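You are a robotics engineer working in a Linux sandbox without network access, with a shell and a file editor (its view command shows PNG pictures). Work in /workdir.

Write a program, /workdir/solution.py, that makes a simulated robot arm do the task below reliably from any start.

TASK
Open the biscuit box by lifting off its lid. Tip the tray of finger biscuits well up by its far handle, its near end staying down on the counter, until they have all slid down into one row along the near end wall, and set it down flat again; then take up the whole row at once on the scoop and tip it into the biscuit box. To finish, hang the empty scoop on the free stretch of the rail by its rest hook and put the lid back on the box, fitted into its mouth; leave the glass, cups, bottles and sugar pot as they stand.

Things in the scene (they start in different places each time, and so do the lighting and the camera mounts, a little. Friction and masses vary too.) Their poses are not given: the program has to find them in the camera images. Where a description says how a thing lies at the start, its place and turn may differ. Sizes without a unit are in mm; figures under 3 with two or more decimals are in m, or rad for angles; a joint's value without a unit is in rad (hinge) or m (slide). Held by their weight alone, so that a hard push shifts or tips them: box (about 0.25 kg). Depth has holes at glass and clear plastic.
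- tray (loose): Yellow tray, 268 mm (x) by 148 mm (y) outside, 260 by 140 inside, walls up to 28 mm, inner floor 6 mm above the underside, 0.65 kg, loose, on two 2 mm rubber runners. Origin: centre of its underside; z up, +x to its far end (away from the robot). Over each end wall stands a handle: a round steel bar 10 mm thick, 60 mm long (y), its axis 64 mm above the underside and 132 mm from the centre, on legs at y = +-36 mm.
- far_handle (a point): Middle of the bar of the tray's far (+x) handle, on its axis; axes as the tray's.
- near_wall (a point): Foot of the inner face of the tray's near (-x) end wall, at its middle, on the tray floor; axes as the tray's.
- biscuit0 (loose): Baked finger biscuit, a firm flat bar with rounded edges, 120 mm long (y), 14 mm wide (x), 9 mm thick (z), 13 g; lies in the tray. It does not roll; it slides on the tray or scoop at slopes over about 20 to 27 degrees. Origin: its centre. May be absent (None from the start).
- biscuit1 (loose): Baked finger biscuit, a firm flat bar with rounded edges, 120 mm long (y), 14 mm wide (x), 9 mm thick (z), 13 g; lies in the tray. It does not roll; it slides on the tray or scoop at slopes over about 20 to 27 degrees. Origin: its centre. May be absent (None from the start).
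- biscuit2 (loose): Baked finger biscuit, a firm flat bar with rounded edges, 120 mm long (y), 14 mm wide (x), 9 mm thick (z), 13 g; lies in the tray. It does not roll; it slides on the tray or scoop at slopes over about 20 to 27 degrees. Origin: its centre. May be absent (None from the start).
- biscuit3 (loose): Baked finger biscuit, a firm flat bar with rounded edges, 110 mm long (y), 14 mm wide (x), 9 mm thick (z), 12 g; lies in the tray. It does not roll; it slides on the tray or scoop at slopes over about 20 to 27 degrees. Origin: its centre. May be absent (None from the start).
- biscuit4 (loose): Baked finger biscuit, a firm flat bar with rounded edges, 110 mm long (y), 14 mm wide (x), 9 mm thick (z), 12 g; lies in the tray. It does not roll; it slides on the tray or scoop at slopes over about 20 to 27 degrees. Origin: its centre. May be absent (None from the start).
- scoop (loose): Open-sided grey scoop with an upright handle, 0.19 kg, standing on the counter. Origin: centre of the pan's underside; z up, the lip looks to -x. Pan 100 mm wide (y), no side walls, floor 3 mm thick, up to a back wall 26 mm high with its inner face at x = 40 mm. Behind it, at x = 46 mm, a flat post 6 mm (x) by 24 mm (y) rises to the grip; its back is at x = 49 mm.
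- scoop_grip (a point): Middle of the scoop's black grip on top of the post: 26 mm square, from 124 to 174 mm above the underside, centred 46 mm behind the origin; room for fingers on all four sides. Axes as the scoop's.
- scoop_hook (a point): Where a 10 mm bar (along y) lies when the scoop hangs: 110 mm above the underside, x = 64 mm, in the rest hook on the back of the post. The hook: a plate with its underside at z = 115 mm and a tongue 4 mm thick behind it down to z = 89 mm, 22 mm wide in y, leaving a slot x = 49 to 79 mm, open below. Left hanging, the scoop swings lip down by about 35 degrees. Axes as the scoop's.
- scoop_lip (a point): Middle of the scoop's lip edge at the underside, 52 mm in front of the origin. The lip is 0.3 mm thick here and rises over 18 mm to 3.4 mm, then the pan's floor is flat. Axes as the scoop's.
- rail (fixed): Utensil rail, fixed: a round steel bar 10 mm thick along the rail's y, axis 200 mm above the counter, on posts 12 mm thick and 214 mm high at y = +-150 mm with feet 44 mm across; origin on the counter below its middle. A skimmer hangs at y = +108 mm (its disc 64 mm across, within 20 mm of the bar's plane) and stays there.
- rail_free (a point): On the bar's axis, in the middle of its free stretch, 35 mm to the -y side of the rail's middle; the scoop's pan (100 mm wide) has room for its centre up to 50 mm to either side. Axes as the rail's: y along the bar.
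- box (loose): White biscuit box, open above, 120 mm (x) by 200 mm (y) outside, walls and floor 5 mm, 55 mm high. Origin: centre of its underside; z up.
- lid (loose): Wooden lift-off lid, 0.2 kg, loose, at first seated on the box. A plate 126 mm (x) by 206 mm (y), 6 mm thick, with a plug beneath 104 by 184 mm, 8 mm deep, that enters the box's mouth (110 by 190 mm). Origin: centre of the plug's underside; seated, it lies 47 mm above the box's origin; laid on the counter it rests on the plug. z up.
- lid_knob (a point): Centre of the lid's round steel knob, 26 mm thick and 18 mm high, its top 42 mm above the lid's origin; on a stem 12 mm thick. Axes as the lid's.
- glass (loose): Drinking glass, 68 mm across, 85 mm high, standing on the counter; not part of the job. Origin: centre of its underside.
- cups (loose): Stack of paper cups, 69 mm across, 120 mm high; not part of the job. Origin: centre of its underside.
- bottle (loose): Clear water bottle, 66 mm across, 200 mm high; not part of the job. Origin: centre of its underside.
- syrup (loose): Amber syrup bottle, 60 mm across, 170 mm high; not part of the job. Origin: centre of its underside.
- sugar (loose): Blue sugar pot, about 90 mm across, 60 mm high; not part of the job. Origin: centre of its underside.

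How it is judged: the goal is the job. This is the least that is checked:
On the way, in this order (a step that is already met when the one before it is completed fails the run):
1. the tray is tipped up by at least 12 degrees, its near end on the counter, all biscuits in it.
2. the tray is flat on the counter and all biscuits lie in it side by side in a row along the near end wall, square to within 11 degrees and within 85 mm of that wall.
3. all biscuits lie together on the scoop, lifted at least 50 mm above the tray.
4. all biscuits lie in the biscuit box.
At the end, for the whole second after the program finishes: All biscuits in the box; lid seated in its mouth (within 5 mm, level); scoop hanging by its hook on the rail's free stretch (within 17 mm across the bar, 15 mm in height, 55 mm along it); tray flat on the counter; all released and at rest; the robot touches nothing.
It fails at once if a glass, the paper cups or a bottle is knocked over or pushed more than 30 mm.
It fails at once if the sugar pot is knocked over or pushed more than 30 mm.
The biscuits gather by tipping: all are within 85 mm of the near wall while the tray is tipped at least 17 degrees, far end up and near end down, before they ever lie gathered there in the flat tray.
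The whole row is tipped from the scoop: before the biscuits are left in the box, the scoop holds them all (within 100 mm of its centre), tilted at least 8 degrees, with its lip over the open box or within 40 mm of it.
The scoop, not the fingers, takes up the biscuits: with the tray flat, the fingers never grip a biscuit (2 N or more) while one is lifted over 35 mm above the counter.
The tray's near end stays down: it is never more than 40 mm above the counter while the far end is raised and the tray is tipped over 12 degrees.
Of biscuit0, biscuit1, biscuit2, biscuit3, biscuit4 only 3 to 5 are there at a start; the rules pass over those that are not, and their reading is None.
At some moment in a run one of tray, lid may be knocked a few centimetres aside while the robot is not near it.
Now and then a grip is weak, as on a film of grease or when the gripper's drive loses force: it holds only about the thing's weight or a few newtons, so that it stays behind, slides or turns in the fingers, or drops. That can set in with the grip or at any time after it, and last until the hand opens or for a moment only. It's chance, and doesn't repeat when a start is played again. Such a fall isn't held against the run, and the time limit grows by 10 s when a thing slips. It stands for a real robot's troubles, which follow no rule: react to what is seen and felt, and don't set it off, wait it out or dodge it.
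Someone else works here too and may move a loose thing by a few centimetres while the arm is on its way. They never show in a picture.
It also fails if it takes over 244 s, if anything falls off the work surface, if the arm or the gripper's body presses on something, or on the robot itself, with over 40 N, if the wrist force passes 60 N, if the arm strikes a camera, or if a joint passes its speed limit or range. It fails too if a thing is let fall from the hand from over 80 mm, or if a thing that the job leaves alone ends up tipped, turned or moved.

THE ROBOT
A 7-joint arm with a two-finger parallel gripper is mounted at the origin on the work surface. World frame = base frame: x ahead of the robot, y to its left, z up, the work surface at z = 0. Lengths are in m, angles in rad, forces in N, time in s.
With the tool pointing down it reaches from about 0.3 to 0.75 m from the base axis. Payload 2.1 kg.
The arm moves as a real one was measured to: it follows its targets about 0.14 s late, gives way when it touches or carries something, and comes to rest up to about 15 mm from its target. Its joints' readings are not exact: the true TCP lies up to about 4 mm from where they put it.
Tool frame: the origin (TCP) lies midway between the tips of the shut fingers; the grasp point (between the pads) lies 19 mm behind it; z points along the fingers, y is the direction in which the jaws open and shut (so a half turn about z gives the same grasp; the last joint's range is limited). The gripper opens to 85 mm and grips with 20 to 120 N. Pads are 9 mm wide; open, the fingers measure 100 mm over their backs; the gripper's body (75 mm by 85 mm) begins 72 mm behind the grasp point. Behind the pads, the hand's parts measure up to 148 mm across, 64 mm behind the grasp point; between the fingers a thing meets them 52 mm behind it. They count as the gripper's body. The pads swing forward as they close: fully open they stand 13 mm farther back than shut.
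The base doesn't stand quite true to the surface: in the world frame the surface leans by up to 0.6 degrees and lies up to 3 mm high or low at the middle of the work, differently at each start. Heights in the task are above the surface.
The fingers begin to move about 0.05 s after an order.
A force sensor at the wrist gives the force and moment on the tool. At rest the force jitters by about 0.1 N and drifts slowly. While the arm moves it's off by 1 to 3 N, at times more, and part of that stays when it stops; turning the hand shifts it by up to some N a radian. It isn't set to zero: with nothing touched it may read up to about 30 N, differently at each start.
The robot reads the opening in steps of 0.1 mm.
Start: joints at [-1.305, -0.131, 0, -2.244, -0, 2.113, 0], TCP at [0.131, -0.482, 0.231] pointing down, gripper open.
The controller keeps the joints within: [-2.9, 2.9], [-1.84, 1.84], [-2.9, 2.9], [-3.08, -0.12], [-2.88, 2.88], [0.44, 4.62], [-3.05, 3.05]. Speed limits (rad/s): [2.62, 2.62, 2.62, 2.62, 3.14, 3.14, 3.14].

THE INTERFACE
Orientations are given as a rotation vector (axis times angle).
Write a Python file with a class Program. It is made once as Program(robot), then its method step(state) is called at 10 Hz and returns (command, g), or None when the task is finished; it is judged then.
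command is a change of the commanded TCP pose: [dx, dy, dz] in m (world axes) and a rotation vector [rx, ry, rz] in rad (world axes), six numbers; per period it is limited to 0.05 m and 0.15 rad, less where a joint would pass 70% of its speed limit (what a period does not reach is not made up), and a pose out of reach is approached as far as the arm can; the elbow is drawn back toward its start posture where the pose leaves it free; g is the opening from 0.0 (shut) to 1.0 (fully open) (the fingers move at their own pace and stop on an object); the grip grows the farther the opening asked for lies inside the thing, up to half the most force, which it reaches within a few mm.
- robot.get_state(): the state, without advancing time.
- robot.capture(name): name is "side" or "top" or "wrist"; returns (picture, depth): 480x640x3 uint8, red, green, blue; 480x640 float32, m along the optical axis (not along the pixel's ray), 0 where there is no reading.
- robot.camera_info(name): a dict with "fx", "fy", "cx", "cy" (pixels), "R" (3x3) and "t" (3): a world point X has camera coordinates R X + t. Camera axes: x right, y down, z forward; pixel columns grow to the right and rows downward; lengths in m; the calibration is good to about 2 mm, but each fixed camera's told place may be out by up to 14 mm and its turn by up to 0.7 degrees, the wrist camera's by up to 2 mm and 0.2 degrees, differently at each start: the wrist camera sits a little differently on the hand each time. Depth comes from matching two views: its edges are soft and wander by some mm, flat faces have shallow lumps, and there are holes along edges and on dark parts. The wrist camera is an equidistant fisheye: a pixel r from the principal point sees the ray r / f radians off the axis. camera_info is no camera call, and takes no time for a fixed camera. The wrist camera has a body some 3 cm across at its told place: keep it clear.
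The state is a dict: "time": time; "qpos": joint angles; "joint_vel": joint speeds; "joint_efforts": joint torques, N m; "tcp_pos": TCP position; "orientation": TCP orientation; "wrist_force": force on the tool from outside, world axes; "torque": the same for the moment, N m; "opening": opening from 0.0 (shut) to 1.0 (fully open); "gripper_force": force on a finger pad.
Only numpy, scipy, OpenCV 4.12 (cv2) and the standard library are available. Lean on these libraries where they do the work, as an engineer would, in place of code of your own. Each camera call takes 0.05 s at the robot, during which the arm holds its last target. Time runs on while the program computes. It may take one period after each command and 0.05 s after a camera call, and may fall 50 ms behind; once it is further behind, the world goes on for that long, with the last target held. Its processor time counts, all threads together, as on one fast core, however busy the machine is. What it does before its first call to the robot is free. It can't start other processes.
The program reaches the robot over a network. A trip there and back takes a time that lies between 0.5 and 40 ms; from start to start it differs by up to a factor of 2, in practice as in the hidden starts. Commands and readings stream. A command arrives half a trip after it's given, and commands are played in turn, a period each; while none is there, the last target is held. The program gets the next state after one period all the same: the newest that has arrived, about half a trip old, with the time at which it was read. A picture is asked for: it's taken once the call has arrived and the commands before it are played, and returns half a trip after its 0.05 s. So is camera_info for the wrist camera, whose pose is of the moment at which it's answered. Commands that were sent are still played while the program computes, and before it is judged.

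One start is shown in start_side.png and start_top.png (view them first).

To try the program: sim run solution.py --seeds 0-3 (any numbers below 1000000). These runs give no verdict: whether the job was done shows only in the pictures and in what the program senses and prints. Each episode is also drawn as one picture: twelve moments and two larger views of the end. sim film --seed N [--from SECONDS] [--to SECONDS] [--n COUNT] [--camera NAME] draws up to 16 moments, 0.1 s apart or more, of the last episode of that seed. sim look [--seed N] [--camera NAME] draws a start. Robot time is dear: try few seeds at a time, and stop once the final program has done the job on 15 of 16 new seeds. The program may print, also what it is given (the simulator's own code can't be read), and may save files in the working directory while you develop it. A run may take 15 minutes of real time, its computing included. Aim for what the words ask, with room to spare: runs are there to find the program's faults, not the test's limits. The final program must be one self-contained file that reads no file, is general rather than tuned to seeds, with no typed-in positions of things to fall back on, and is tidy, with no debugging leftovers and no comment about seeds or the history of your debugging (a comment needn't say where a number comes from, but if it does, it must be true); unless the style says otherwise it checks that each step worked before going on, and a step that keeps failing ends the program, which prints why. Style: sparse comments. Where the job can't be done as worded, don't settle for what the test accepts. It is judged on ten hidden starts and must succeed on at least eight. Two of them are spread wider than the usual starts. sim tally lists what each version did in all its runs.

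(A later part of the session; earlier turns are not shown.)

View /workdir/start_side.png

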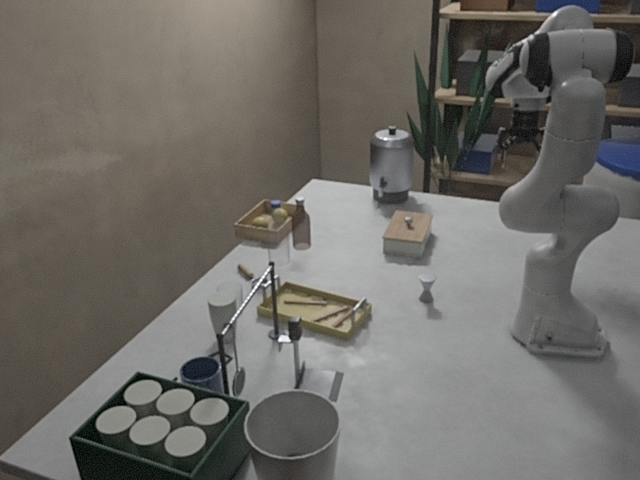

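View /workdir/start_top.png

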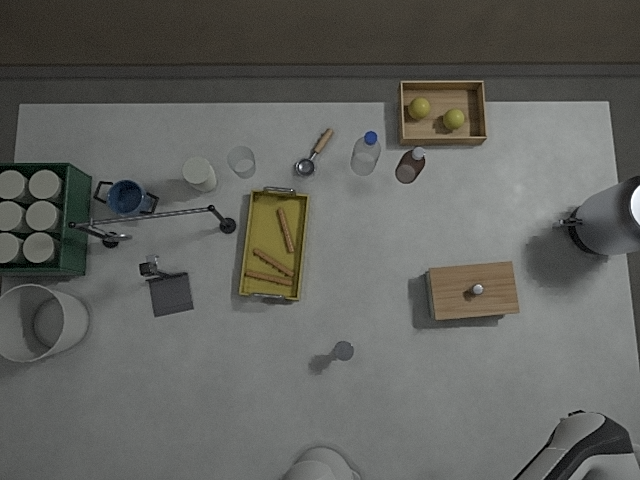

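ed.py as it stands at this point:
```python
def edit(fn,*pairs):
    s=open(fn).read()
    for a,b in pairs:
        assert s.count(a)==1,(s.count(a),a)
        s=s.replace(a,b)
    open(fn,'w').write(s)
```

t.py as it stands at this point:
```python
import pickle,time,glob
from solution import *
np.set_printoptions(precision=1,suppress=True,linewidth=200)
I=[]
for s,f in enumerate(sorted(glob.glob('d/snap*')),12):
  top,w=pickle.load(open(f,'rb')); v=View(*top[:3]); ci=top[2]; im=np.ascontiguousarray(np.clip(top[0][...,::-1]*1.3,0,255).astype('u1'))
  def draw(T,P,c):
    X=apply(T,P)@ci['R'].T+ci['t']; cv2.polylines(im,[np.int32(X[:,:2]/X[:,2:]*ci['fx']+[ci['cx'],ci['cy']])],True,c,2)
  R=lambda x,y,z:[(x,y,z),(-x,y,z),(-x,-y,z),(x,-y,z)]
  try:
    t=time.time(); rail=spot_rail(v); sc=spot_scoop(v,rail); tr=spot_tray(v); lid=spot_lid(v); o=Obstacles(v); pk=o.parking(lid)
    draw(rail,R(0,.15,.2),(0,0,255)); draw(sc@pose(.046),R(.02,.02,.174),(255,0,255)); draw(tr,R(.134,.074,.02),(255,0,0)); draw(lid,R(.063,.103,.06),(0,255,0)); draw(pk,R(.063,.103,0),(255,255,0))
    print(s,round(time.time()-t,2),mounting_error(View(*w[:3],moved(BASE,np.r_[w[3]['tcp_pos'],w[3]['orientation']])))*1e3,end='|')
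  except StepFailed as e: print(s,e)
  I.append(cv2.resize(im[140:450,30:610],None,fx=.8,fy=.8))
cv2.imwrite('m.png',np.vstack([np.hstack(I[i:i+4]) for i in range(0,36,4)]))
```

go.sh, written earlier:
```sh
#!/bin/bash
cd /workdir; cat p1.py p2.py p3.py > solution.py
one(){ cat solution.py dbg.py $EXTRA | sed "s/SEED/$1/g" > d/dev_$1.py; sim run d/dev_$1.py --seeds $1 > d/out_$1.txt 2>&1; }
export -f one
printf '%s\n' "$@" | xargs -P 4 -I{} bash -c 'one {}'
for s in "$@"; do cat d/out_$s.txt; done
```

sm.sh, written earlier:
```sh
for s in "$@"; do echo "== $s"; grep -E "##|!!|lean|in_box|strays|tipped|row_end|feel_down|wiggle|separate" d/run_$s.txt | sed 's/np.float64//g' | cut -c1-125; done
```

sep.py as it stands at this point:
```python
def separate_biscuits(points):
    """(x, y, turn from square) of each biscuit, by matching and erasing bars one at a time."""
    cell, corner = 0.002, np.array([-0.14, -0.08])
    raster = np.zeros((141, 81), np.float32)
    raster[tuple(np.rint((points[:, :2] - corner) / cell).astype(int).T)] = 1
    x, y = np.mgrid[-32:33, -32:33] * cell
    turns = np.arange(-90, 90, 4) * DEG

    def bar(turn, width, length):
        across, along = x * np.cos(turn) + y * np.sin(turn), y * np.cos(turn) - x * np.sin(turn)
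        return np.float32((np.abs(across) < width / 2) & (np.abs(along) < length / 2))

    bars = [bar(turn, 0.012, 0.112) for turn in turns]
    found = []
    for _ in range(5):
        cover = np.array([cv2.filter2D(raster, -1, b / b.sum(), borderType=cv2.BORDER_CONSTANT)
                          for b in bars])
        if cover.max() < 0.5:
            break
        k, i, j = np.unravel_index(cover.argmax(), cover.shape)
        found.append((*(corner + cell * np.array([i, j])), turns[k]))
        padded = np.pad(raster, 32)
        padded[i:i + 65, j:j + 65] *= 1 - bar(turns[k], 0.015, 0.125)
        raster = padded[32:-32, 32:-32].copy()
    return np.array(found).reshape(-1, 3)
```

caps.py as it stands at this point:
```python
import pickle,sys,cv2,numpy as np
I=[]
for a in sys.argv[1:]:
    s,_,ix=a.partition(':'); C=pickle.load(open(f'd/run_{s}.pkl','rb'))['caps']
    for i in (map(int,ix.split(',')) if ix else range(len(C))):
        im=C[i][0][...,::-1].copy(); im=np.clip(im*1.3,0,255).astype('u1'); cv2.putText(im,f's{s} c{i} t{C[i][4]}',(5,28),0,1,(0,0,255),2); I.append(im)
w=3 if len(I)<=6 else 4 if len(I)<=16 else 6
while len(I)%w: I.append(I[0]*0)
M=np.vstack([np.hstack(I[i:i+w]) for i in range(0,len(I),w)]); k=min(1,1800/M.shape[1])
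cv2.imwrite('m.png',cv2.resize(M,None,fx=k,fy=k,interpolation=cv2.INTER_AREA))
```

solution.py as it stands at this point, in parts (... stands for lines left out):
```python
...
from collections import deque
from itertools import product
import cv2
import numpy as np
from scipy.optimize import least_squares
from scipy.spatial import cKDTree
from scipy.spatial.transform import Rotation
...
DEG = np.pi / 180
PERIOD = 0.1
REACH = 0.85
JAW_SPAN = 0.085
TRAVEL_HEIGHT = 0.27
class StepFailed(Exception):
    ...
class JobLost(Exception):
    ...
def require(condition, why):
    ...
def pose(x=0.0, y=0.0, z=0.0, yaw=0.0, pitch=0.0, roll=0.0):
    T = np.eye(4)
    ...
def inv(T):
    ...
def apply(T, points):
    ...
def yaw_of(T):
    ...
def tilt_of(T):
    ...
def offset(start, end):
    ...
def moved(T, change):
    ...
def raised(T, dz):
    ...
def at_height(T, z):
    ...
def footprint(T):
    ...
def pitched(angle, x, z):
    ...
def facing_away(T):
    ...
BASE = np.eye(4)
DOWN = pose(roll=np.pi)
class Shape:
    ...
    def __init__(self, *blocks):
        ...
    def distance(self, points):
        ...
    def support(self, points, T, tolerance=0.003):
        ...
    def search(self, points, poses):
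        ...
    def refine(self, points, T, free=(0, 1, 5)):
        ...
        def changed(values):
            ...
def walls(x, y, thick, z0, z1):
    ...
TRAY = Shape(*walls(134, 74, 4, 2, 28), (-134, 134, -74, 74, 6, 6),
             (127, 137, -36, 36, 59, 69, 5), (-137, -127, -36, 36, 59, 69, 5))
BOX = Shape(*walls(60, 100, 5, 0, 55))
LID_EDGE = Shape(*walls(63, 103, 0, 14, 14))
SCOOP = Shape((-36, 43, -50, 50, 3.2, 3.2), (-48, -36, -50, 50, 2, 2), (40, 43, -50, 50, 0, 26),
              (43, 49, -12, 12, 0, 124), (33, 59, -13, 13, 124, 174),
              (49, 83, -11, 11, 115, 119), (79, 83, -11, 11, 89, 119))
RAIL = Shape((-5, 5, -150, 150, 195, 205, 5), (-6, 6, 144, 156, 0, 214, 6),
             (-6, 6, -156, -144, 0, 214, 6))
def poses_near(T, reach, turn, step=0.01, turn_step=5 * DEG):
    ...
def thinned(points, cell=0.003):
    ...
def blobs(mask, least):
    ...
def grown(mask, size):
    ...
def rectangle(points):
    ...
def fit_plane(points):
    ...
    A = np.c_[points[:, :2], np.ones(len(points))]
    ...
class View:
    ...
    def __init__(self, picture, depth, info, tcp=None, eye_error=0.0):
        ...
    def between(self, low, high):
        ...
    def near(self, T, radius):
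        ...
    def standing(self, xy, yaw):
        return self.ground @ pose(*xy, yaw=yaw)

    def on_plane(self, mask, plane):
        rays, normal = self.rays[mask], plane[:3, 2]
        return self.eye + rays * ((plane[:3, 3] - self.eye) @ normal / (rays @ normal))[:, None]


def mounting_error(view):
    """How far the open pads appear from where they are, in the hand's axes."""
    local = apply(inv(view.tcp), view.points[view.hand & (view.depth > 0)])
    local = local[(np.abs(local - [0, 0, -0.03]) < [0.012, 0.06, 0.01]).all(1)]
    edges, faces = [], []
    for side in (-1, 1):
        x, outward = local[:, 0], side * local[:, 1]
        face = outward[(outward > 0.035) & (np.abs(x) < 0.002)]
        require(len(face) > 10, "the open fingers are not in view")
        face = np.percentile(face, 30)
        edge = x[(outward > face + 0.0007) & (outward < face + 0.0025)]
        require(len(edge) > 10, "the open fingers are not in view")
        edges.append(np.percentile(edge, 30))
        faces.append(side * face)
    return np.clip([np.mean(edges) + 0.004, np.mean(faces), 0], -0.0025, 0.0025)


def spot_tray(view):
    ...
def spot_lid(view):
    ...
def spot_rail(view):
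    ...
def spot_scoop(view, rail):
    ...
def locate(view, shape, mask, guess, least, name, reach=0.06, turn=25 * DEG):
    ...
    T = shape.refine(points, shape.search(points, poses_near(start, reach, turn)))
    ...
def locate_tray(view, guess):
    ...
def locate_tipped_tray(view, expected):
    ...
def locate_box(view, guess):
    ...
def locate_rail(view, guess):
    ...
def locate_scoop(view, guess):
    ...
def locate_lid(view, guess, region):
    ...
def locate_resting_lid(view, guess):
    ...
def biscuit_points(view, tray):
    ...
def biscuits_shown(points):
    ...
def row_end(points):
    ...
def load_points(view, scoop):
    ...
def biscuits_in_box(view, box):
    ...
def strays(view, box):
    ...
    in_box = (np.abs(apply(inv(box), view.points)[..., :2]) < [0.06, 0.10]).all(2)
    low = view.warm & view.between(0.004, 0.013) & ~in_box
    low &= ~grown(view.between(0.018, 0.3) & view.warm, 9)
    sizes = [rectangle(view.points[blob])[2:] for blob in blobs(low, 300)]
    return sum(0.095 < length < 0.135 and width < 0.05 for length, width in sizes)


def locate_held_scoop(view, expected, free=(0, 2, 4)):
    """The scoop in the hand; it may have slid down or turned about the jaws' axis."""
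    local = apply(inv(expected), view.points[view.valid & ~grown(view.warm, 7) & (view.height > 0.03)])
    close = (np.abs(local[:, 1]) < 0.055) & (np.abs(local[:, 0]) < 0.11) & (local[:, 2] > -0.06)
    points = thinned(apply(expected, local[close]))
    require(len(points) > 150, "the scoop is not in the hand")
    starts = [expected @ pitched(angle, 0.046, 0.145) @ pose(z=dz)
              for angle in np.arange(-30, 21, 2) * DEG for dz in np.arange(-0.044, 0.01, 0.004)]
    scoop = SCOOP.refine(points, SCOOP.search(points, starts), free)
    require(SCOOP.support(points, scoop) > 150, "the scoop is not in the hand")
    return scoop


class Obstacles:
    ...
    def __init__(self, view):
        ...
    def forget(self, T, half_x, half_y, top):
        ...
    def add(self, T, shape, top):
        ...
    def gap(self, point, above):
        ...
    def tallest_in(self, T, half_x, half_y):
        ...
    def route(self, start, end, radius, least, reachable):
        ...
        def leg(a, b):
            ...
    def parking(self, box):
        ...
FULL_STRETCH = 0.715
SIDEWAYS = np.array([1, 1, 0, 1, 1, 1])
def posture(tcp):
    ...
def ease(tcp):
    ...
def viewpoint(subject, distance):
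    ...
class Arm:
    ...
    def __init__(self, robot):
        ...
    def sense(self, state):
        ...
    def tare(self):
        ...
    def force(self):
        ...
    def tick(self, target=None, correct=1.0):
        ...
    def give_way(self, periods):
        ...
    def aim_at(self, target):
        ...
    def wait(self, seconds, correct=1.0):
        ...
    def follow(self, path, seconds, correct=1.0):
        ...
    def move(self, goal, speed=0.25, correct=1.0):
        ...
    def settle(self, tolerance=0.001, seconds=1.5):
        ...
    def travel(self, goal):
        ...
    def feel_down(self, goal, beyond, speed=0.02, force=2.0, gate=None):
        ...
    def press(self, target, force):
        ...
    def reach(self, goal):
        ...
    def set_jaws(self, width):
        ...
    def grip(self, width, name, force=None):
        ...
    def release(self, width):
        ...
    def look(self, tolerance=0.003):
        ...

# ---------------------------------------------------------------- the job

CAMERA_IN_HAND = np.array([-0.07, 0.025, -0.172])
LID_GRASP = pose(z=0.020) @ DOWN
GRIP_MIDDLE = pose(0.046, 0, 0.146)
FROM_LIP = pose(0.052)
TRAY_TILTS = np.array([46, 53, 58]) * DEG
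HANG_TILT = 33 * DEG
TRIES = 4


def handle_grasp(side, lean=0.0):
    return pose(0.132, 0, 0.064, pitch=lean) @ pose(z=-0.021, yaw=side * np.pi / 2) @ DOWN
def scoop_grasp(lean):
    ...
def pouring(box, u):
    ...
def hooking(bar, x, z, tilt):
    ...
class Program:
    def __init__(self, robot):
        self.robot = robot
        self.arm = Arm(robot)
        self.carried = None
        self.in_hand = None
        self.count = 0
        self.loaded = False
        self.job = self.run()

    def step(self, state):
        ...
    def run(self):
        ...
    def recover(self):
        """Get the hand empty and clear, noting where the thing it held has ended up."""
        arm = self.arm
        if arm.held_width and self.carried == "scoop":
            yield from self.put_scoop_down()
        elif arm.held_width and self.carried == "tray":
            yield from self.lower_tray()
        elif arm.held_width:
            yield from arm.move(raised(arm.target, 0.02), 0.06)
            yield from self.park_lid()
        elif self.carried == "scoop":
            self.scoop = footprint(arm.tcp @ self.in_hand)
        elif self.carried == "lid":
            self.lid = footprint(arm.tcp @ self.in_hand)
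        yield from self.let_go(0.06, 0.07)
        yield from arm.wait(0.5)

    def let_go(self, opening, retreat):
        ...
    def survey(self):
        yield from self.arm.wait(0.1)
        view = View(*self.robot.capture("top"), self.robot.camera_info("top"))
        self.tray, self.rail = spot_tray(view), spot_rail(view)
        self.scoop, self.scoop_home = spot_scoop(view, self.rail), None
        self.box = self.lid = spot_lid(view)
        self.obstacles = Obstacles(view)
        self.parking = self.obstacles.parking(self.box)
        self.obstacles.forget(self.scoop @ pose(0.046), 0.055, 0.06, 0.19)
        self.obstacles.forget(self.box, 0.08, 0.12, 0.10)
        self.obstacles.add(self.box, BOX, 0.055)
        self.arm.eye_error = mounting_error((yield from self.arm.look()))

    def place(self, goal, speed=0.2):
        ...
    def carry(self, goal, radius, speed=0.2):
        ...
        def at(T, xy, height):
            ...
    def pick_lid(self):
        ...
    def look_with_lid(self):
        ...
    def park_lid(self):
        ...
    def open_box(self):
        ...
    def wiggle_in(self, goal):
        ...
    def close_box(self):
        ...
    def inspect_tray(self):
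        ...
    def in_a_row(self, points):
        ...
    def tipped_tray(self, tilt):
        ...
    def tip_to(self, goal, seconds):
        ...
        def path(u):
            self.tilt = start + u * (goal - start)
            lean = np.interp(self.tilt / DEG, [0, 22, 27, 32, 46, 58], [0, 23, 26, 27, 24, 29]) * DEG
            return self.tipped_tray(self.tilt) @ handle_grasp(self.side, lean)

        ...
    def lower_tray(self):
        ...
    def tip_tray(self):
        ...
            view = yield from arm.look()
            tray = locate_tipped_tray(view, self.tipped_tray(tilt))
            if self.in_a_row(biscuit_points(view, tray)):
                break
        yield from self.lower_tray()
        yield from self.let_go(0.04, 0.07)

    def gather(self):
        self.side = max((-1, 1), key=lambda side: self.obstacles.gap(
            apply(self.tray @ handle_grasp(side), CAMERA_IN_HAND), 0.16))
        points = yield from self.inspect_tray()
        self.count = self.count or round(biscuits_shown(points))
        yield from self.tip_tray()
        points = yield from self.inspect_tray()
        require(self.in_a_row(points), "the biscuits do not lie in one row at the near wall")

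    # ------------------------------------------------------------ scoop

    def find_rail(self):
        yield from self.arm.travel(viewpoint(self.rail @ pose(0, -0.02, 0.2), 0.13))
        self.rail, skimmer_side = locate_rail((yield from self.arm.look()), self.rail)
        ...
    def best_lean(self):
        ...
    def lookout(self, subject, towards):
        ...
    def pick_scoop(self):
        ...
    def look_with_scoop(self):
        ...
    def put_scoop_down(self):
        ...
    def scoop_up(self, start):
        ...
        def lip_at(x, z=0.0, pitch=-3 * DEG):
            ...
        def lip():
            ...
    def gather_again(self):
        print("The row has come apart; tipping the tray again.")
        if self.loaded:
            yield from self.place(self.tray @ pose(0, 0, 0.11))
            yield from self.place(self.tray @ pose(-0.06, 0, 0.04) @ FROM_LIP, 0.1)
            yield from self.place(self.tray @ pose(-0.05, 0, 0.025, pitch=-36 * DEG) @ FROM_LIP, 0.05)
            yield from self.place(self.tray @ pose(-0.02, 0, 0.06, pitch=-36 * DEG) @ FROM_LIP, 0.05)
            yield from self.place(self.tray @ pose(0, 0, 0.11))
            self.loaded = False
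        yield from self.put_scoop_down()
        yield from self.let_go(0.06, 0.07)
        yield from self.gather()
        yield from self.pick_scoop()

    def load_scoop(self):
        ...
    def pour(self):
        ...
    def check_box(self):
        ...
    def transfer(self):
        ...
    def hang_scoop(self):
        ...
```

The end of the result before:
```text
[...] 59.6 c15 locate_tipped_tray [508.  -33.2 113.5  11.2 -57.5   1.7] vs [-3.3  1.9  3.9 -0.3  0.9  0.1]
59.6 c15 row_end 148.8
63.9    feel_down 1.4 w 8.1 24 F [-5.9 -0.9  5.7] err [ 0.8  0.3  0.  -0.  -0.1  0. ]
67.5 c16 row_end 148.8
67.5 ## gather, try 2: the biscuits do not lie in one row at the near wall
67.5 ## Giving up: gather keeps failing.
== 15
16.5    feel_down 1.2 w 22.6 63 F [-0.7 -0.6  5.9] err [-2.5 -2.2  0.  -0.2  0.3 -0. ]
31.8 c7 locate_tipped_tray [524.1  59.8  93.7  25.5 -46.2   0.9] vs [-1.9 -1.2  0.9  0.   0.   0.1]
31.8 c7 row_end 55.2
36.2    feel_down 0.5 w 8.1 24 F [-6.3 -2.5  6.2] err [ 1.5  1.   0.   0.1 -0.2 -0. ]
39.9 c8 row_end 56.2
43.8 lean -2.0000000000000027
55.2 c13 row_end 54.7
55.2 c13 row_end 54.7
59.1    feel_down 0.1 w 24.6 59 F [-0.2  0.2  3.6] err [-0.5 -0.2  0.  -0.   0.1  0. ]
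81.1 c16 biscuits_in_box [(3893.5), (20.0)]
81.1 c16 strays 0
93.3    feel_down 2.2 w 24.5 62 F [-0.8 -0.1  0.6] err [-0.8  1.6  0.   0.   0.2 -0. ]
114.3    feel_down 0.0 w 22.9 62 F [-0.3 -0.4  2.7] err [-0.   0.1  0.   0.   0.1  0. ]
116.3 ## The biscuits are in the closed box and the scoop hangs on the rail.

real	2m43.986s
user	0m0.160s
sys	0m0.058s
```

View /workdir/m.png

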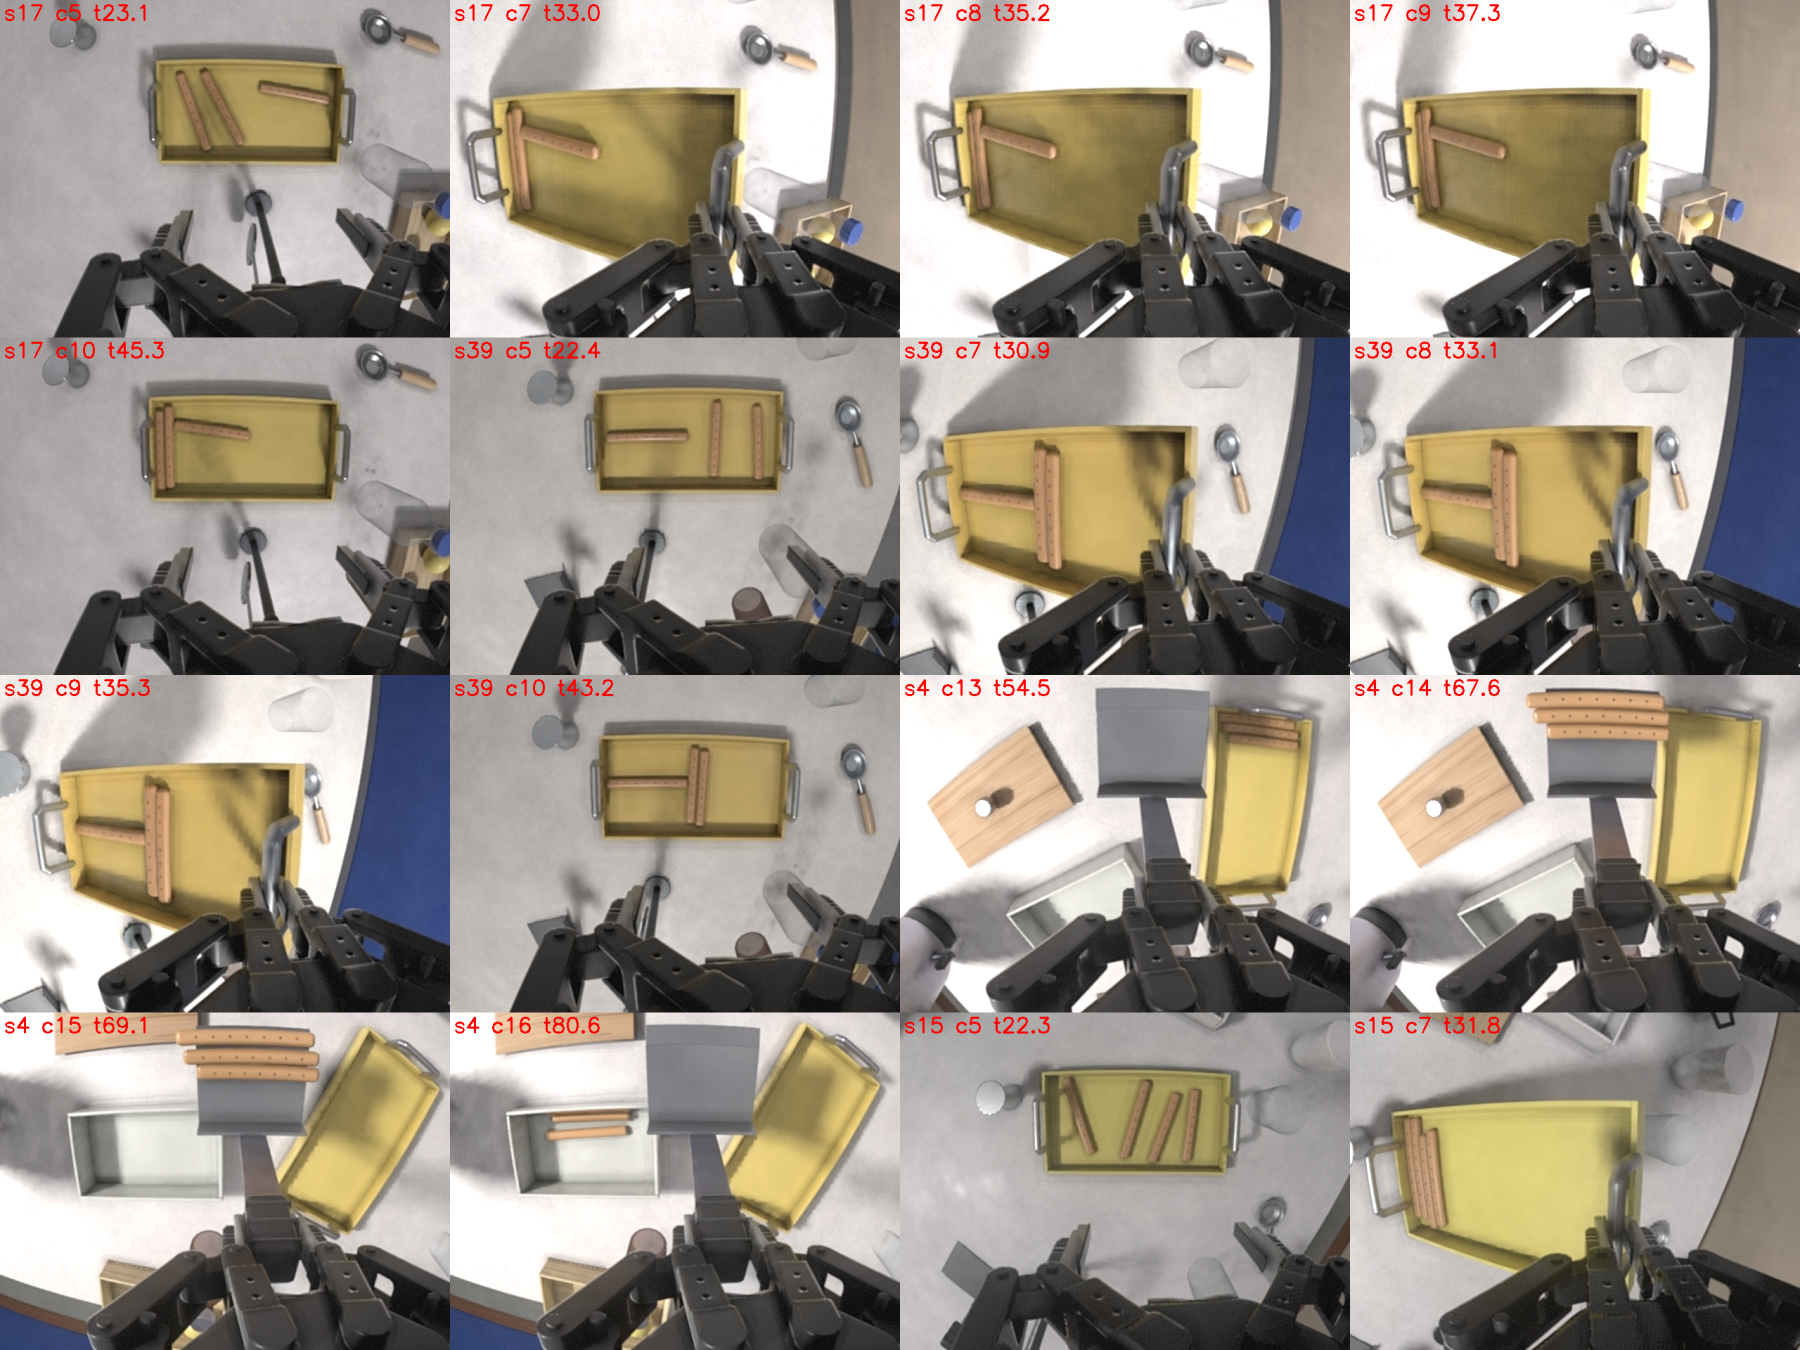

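```bash
cd /workdir; python3 - <<'E'
from ed import edit
edit('p1.py',("def locate_held_scoop",open('sep.py').read()+"def locate_held_scoop"),
("def separate_biscuits(points):","def separate_biscuits(points, count):"),("    for _ in range(5):\n        cover","    for _ in range(count):\n        cover"))
edit('p3.py',
("[46, 53, 58]","[46, 54]"),("[0, 22, 27, 32, 46, 58], [0, 23, 26, 27, 24, 29]","[0, 22, 27, 32, 46], [0, 23, 26, 27, 24]"),
("""    def gather(self):
        self.side = max((-1, 1), key=lambda side: self.obstacles.gap(
            apply(self.tray @ handle_grasp(side), CAMERA_IN_HAND), 0.16))
        points = yield from self.inspect_tray()
        self.count = self.count or round(biscuits_shown(points))
        yield from self.tip_tray()
        points = yield from self.inspect_tray()
        require(self.in_a_row(points), "the biscuits do not lie in one row at the near wall")
""",'''    def roomier_side(self, hand):
        """Which of the two mirrored hand poses `hand(side)` keeps the camera clear of tall things."""
        return max((-1, 1), key=lambda side: self.obstacles.gap(
            apply(self.tray @ hand(side), CAMERA_IN_HAND), 0.15))

    def square_biscuit(self, x, y, turn, goal_x):
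        """Turn one biscuit crosswise between the fingertips, without lifting it off the floor."""
        arm = self.arm

        def hand(x, y, yaw):
            return self.tray @ pose(x, y, 0.009, yaw) @ DOWN

        side = self.roomier_side(lambda side: pose(goal_x, yaw=side * np.pi / 2) @ DOWN)
        yaw = side * ((np.pi / 2 + side * turn + 55 * DEG) % np.pi - 55 * DEG)
        by_wall = abs(y) > 0.044
        arm.jaws = 0.0 if by_wall else 0.028 / JAW_SPAN
        yield from arm.move(raised(hand(x, y, yaw), 0.22))
        yield from arm.move(raised(hand(x, y, yaw), 0.04))
        if by_wall:
            # No room for a finger beside it: drag it to the middle under the shut fingertips.
            y = np.clip(y, -0.058, 0.058)
            yield from arm.feel_down(hand(x, y, yaw), 0.003)
            for dragged in np.linspace(y, 0, 20):
                yield from arm.press(hand(x, dragged, yaw), 3.0)
        else:
            yield from arm.reach(hand(x, y, yaw))
            yield from arm.grip(0.014, "biscuit", force=8.0)
            self.carried = "biscuit"
            start, end = np.array([x, y, yaw]), np.array([goal_x, 0, side * np.pi / 2])
            yield from arm.follow(lambda u: hand(*start + (end - start) * [u, np.sqrt(u), u]), 3.5)
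            yield from arm.wait(0.3)
        yield from self.let_go(0.0 if by_wall else 0.022, 0.22)

    def gather(self):
        self.side = self.roomier_side(handle_grasp)
        points = yield from self.inspect_tray()
        self.count = self.count or round(biscuits_shown(points))
        # A biscuit that lies lengthwise would stand on its end at the wall however far the tray is tipped.
        for _ in range(3):
            biscuits = separate_biscuits(points, self.count)
            if not len(biscuits) or np.abs(biscuits[:, 2]).max() < self.slant_allowed:
                break
            x, y, turn = biscuits[np.abs(biscuits[:, 2]).argmax()]
            # One biscuit always stays well away from the wall, so that the tipping does the gathering.
            nearest = -0.06 if (biscuits[:, 0] > max(x, -0.03)).any() else -0.025
            yield from self.square_biscuit(x, y, turn, np.clip(x, nearest, 0.06))
            points = yield from self.inspect_tray()
        yield from self.tip_tray()
        points = yield from self.inspect_tray()
        if not self.in_a_row(points):
            self.slant_allowed = 20 * DEG
            raise StepFailed("the biscuits do not lie in one row at the near wall")
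'''),
("        self.loaded = False\n        self.job","        self.slant_allowed = 61 * DEG\n        self.loaded = False\n        self.job"),
("        elif arm.held_width:\n","        elif arm.held_width and self.carried == \"lid\":\n"),
("yield from self.let_go(0.06, 0.07)\n        yield from arm.wait(0.5)","yield from self.let_go(min(0.06, arm.width + 0.015) if self.carried != \"scoop\" else 0.06, 0.08)\n        yield from arm.wait(0.5)"),
)
edit('dbg.py',("mounting_error ","mounting_error separate_biscuits "))
E
cat p1.py p2.py p3.py > solution.py; cat > t.py <<'E'
import pickle,time
from solution import *
np.set_printoptions(precision=0,suppress=True,linewidth=200)
def V(c): return View(c[0],np.float32(c[1]/2e4),c[2],c[3],c[5])
for s,ix in((17,(5,10)),(39,(5,10)),(15,(5,8)),(4,(5,8))):
  C=pickle.load(open(f'd/run_{s}.pkl','rb'))['caps']; t=spot_tray(V(C[0]))
  for i in ix:
    v=V(C[i]); t=locate_tray(v,t); p=biscuit_points(v,t); print(s,i,(separate_biscuits(p,round(biscuits_shown(p)))*[1e3,1e3,1/DEG]).round().tolist())
E
python3 t.py
```

```text
17 5 [[-84.0, 0.0, 22.0], [-42.0, 8.0, 26.0], [64.0, 28.0, 82.0]]
17 10 [[-120.0, -4.0, -6.0], [-50.0, 26.0, 82.0], [-106.0, 0.0, -6.0]]
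39 5 [[-64.0, 6.0, -90.0], [38.0, 0.0, -2.0], [102.0, -2.0, 2.0]]
39 10 [[4.0, 0.0, 6.0], [-76.0, 4.0, -90.0], [4.0, 2.0, -14.0]]
15 5 [[-86.0, 12.0, 18.0], [-2.0, 4.0, -14.0], [40.0, -10.0, -18.0], [80.0, -4.0, -6.0]]
15 8 [[-102.0, 0.0, -22.0], [-124.0, 10.0, -2.0], [-86.0, -16.0, -10.0], [-108.0, 2.0, 2.0]]
4 5 [[0.0, 2.0, 6.0], [56.0, 8.0, 2.0], [-84.0, -10.0, -2.0]]
4 8 [[-112.0, -10.0, -14.0], [-122.0, 6.0, -14.0], [-98.0, -10.0, -14.0]]
```

```bash
cd /workdir; python3 - <<'E'
from ed import edit
s=open('p1.py').read(); a=s.index("def separate_biscuits"); b=s.index("def locate_held_scoop")
s=s[:a]+'''def crooked_biscuit(points, allowed):
    """(x, y, turn from square) of a biscuit turned by more than `allowed`, with free flanks, or None."""
    cell, corner = 0.002, np.array([-0.14, -0.08])
    raster = np.zeros((141, 81), np.float32)
    raster[tuple(np.rint((points[:, :2] - corner) / cell).astype(int).T)] = 1
    x, y = np.mgrid[-32:33, -32:33] * cell
    best, found = 0.65, None
    for turn in np.arange(allowed, np.pi - allowed, 3 * DEG):
        across = np.abs(x * np.cos(turn) + y * np.sin(turn))
        along = np.abs(y * np.cos(turn) - x * np.sin(turn))
        bar = (across < 0.006) & (along < 0.056)
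        flanks = (across > 0.010) & (across < 0.022) & (along < 0.015)
        kernel = np.float32(bar / bar.sum() - 1.5 * flanks / flanks.sum())
        match = cv2.filter2D(raster, -1, kernel, borderType=cv2.BORDER_CONSTANT)
        if match.max() > best:
            best = match.max()
            found = *(corner + cell * np.array(np.unravel_index(match.argmax(), match.shape))), turn
    return found


'''+s[b:]
open('p1.py','w').write(s)
s=open('p3.py').read(); a=s.index("            biscuits = separate"); b=s.index("            points = yield from self.inspect_tray()\n        yield from self.tip_tray")
s=s[:a]+'''            crooked = crooked_biscuit(points, self.slant_allowed)
            if crooked is None:
                break
            yield from self.square_biscuit(*crooked)
'''+s[b:]
open('p3.py','w').write(s)
edit('p3.py',("x, y, turn, goal_x):","x, y, turn):"),
("        arm = self.arm\n\n        def hand(x, y, yaw):","        arm = self.arm\n        # It is left well away from the near wall: the tipping does the gathering.\n        goal_x = np.clip(x, -0.025, 0.06)\n\n        def hand(x, y, yaw):"),
("= 61 * DEG","= 66 * DEG"),("= 20 * DEG\n            raise","= 24 * DEG\n            raise"))
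edit('dbg.py',("separate_biscuits","crooked_biscuit"))
E
cat p1.py p2.py p3.py > solution.py; sed -i 's/separate/crooked/' sm.sh; sed -i 's/print(s,i,.*/print(s,i,[(lambda r:r and (np.array(r)*[1e3,1e3,1\/DEG]).round())(crooked_biscuit(p,a*DEG)) for a in(66,24)])/' t.py; python3 t.py
cat > x3.py <<'E'
# test: skip the early turn so that the jam has to be cleared afterwards
_o=_Prog.__init__
def _n(s,r): _o(s,r); s.slant_allowed=91*DEG
_Prog.__init__=_n
E
(EXTRA=x3.py ./go.sh 39 & ./go.sh 17 25 33; wait) | grep -v -E "^1 run|drawn"; bash sm.sh 17 39 25 33
```

```text
17 5 [array([64., 28., 84.]), array([-42.,   6.,  27.])]
17 10 [array([-58.,  28.,  81.]), array([-58.,  28.,  81.])]
39 5 [array([-64.,   6.,  90.]), array([-64.,   6.,  90.])]
39 10 [array([-38.,   6.,  90.]), array([-38.,   6.,  90.])]
15 5 [None, array([-86.,  12.,  24.])]
15 8 [None, None]
4 5 [None, None]
4 8 [None, None]
seed 17: ran (131.87 s, 3.14 s of it while the program computed)
  peaks (forces smoothed over 0.04 s; joint_speed as a share of its limit): {'wrist_N': 7.12, 'joint_speed': 0.53}; upsets: ['lid knocked at 36.0 s']
  printed:
    130.4 The biscuits are in the closed box and the scoop hangs on the rail.
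seed 25: ran (82.72 s, 2.02 s of it while the program computed)
  peaks (forces smoothed over 0.04 s; joint_speed as a share of its limit): {'wrist_N': 5.56, 'joint_speed': 0.66}
  printed:
    81.2 Giving up in transfer: not all biscuits have reached the box.
seed 33: ran (120.22 s, 2.92 s of it while the program computed)
  peaks (forces smoothed over 0.04 s; joint_speed as a share of its limit): {'wrist_N': 7.99, 'joint_speed': 0.59}; upsets: ['tray knocked at 51.1 s']
  printed:
    118.8 The biscuits are in the closed box and the scoop hangs on the rail.
seed 39: ran (154.57 s, 3.77 s of it while the program computed)
  peaks (forces smoothed over 0.04 s; joint_speed as a share of its limit): {'wrist_N': 6.32, 'joint_speed': 0.7}
  printed:
    41.1 gather, try 1: the biscuits do not lie in one row at the near wall
    153.1 The biscuits are in the closed box and the scoop hangs on the rail.
== 17
17.1    feel_down 5.3 w 22.6 63 F [-0.3 -0.9  3.5] err [-1.6 -2.8  0.  -0.3  0.2 -0. ]
23.1 c5 crooked_biscuit [(64.0), (28.0), (1466.1)]
36.4 c6 crooked_biscuit None
45.4 c8 locate_tipped_tray [509.8 -93.   95.   -0.8 -45.5   1.3] vs [-4.7 -0.2  2.4 -0.3  0.6 -0.1]
45.4 c8 row_end 42.0
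49.4    feel_down 3.1 w 8.1 23 F [-2.9  0.1  2.8] err [ 0.   0.5  0.   0.1 -0.  -0. ]
53.1 c9 row_end 40.9
57.3 lean -3.1805546814635168e-15
69.2 c14 row_end 40.6
69.2 c14 row_end 40.6
73.1    feel_down 0.0 w 24.6 59 F [0.2 0.4 4.2] err [-3.2  1.1  0.   0.   0.1  0. ]
94.9 c17 biscuits_in_box [(2875.1), (18.9)]
94.9 c17 strays 0
106.3    feel_down 2.4 w 24.5 62 F [0.  0.  0.3] err [-2.1  1.9  0.   0.   0.2 -0. ]
128.5    feel_down 0.0 w 22.8 62 F [ 0.3 -0.4  2.2] err [ 0.2  0.1  0.  -0.   0.   0.1]
130.4 ## The biscuits are in the closed box and the scoop hangs on the rail.
== 39
16.3    feel_down 3.4 w 22.8 62 F [-0.6 -0.5  3.6] err [-2.4 -2.   0.  -0.2  0.3 -0. ]
22.4 c5 crooked_biscuit None
30.9 c7 locate_tipped_tray [525.5 -32.1  95.6  11.8 -46.2   1.1] vs [-2.6 -1.5  1.  -0.3  0.2 -0.2]
30.9 c7 row_end 148.8
33.1 c8 locate_tipped_tray [518.5 -32.5 108.5  12.6 -55.    1.2] vs [-0.8 -0.1  0.3  0.4 -0.6  0.6]
33.1 c8 row_end 148.4
37.5    feel_down 0.7 w 8.1 24 F [-6.1 -0.9  5.9] err [ 1.1  0.1  0.   0.1 -0.2 -0. ]
41.1 c9 row_end 148.6
41.1 ## gather, try 1: the biscuits do not lie in one row at the near wall
44.6 c10 crooked_biscuit [(-76.0), (6.0), (1570.8)]
58.5 c11 crooked_biscuit None
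67.5 c13 locate_tipped_tray [524.6 -30.2  95.6  11.8 -46.3   0.9] vs [-1.9 -0.6  0.5  0.   0.1  0. ]
67.5 c13 row_end 46.2
71.9    feel_down 0.8 w 8.1 24 F [-6.5 -1.4  6.1] err [ 1.2  0.7  0.   0.1 -0.2 -0. ]
75.6 c14 row_end 41.5
79.8 lean -4.000000000000003
91.5 c19 row_end 40.7
91.5 c19 row_end 40.7
95.2    feel_down -0.1 w 24.6 59 F [-0.7 -0.1  3.3] err [-0.6 -0.1  0.  -0.   0.1 -0. ]
117.5 c22 biscuits_in_box [(2920.0), (23.3)]
117.5 c22 strays 0
130.5    feel_down 0.1 w 24.5 62 F [-2.4  0.6  2.5] err [0.9 0.5 0.  0.1 0.2 0.1]
151.1    feel_down -0.2 w 22.6 63 F [ 0.2 -0.2  0.9] err [0.3 0.2 0.  0.  0.1 0. ]
153.1 ## The biscuits are in the closed box and the scoop hangs on the rail.
== 25
16.1    feel_down 0.9 w 22.9 62 F [-1.1 -0.3  4.5] err [-1.4 -0.9  0.   0.1  0.1 -0. ]
21.8 c5 crooked_biscuit None
31.1 c7 locate_tipped_tray [511.1 -14.2  95.5  -9.  -44.6   0.3] vs [-5.  -1.1  1.6  0.1  0.7  0.1]
31.1 c7 row_end 76.4
35.5    feel_down 2.9 w 8.1 23 F [-3.6 -0.1  5.6] err [-1.2  0.1  0.   0.   0.1 -0. ]
39.2 c8 row_end 68.7
43.6 lean -4.000000000000003
54.4 c13 row_end 69.0
54.4 c13 row_end 69.0
58.4    feel_down -0.4 w 24.6 59 F [-0.1 -0.3  3.9] err [-2.2 -0.1  0.  -0.1  0.1 -0.1]
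81.2 c16 biscuits_in_box [(4729.3), (25.5)]
81.2 c16 strays 1
81.2 ## Giving up in transfer: not all biscuits have reached the box.
== 33
16.8    feel_down 1.0 w 22.8 62 F [-1.3 -0.6  5.4] err [-1.4 -1.4  0.  -0.   0.1 -0. ]
22.6 c5 crooked_biscuit None
31.9 c7 locate_tipped_tray [532.2  60.   92.2   9.7 -44.2   0.5] vs [-5.7 -0.   1.7 -0.1  1.2 -0.1]
31.9 c7 row_end 70.1
36.3    feel_down 4.7 w 8.1 23 F [-1.  -0.1  6. ] err [-1.9 -0.3  0.  -0.   0.3  0. ]
40.0 c8 row_end 68.9
44.4 lean -3.1805546814635168e-15
57.8 c13 row_end 90.4
57.8 c13 row_end 90.4
61.6    feel_down -0.7 w 24.5 61 F [0.6 0.5 4.1] err [-2.3 -0.5  0.  -0.   0.1  0. ]
83.6 c16 biscuits_in_box [(4701.5), (18.6)]
83.6 c16 strays 0
96.4    feel_down 1.4 w 24.5 61 F [-2.9  0.4  4. ] err [-1.3  2.5  0.   0.1  0.3 -0. ]
116.9    feel_down -0.2 w 22.8 62 F [-0.4 -0.4  2.8] err [-0.4 -0.2  0.   0.1  0.2 -0. ]
118.8 ## The biscuits are in the closed box and the scoop hangs on the rail.
```

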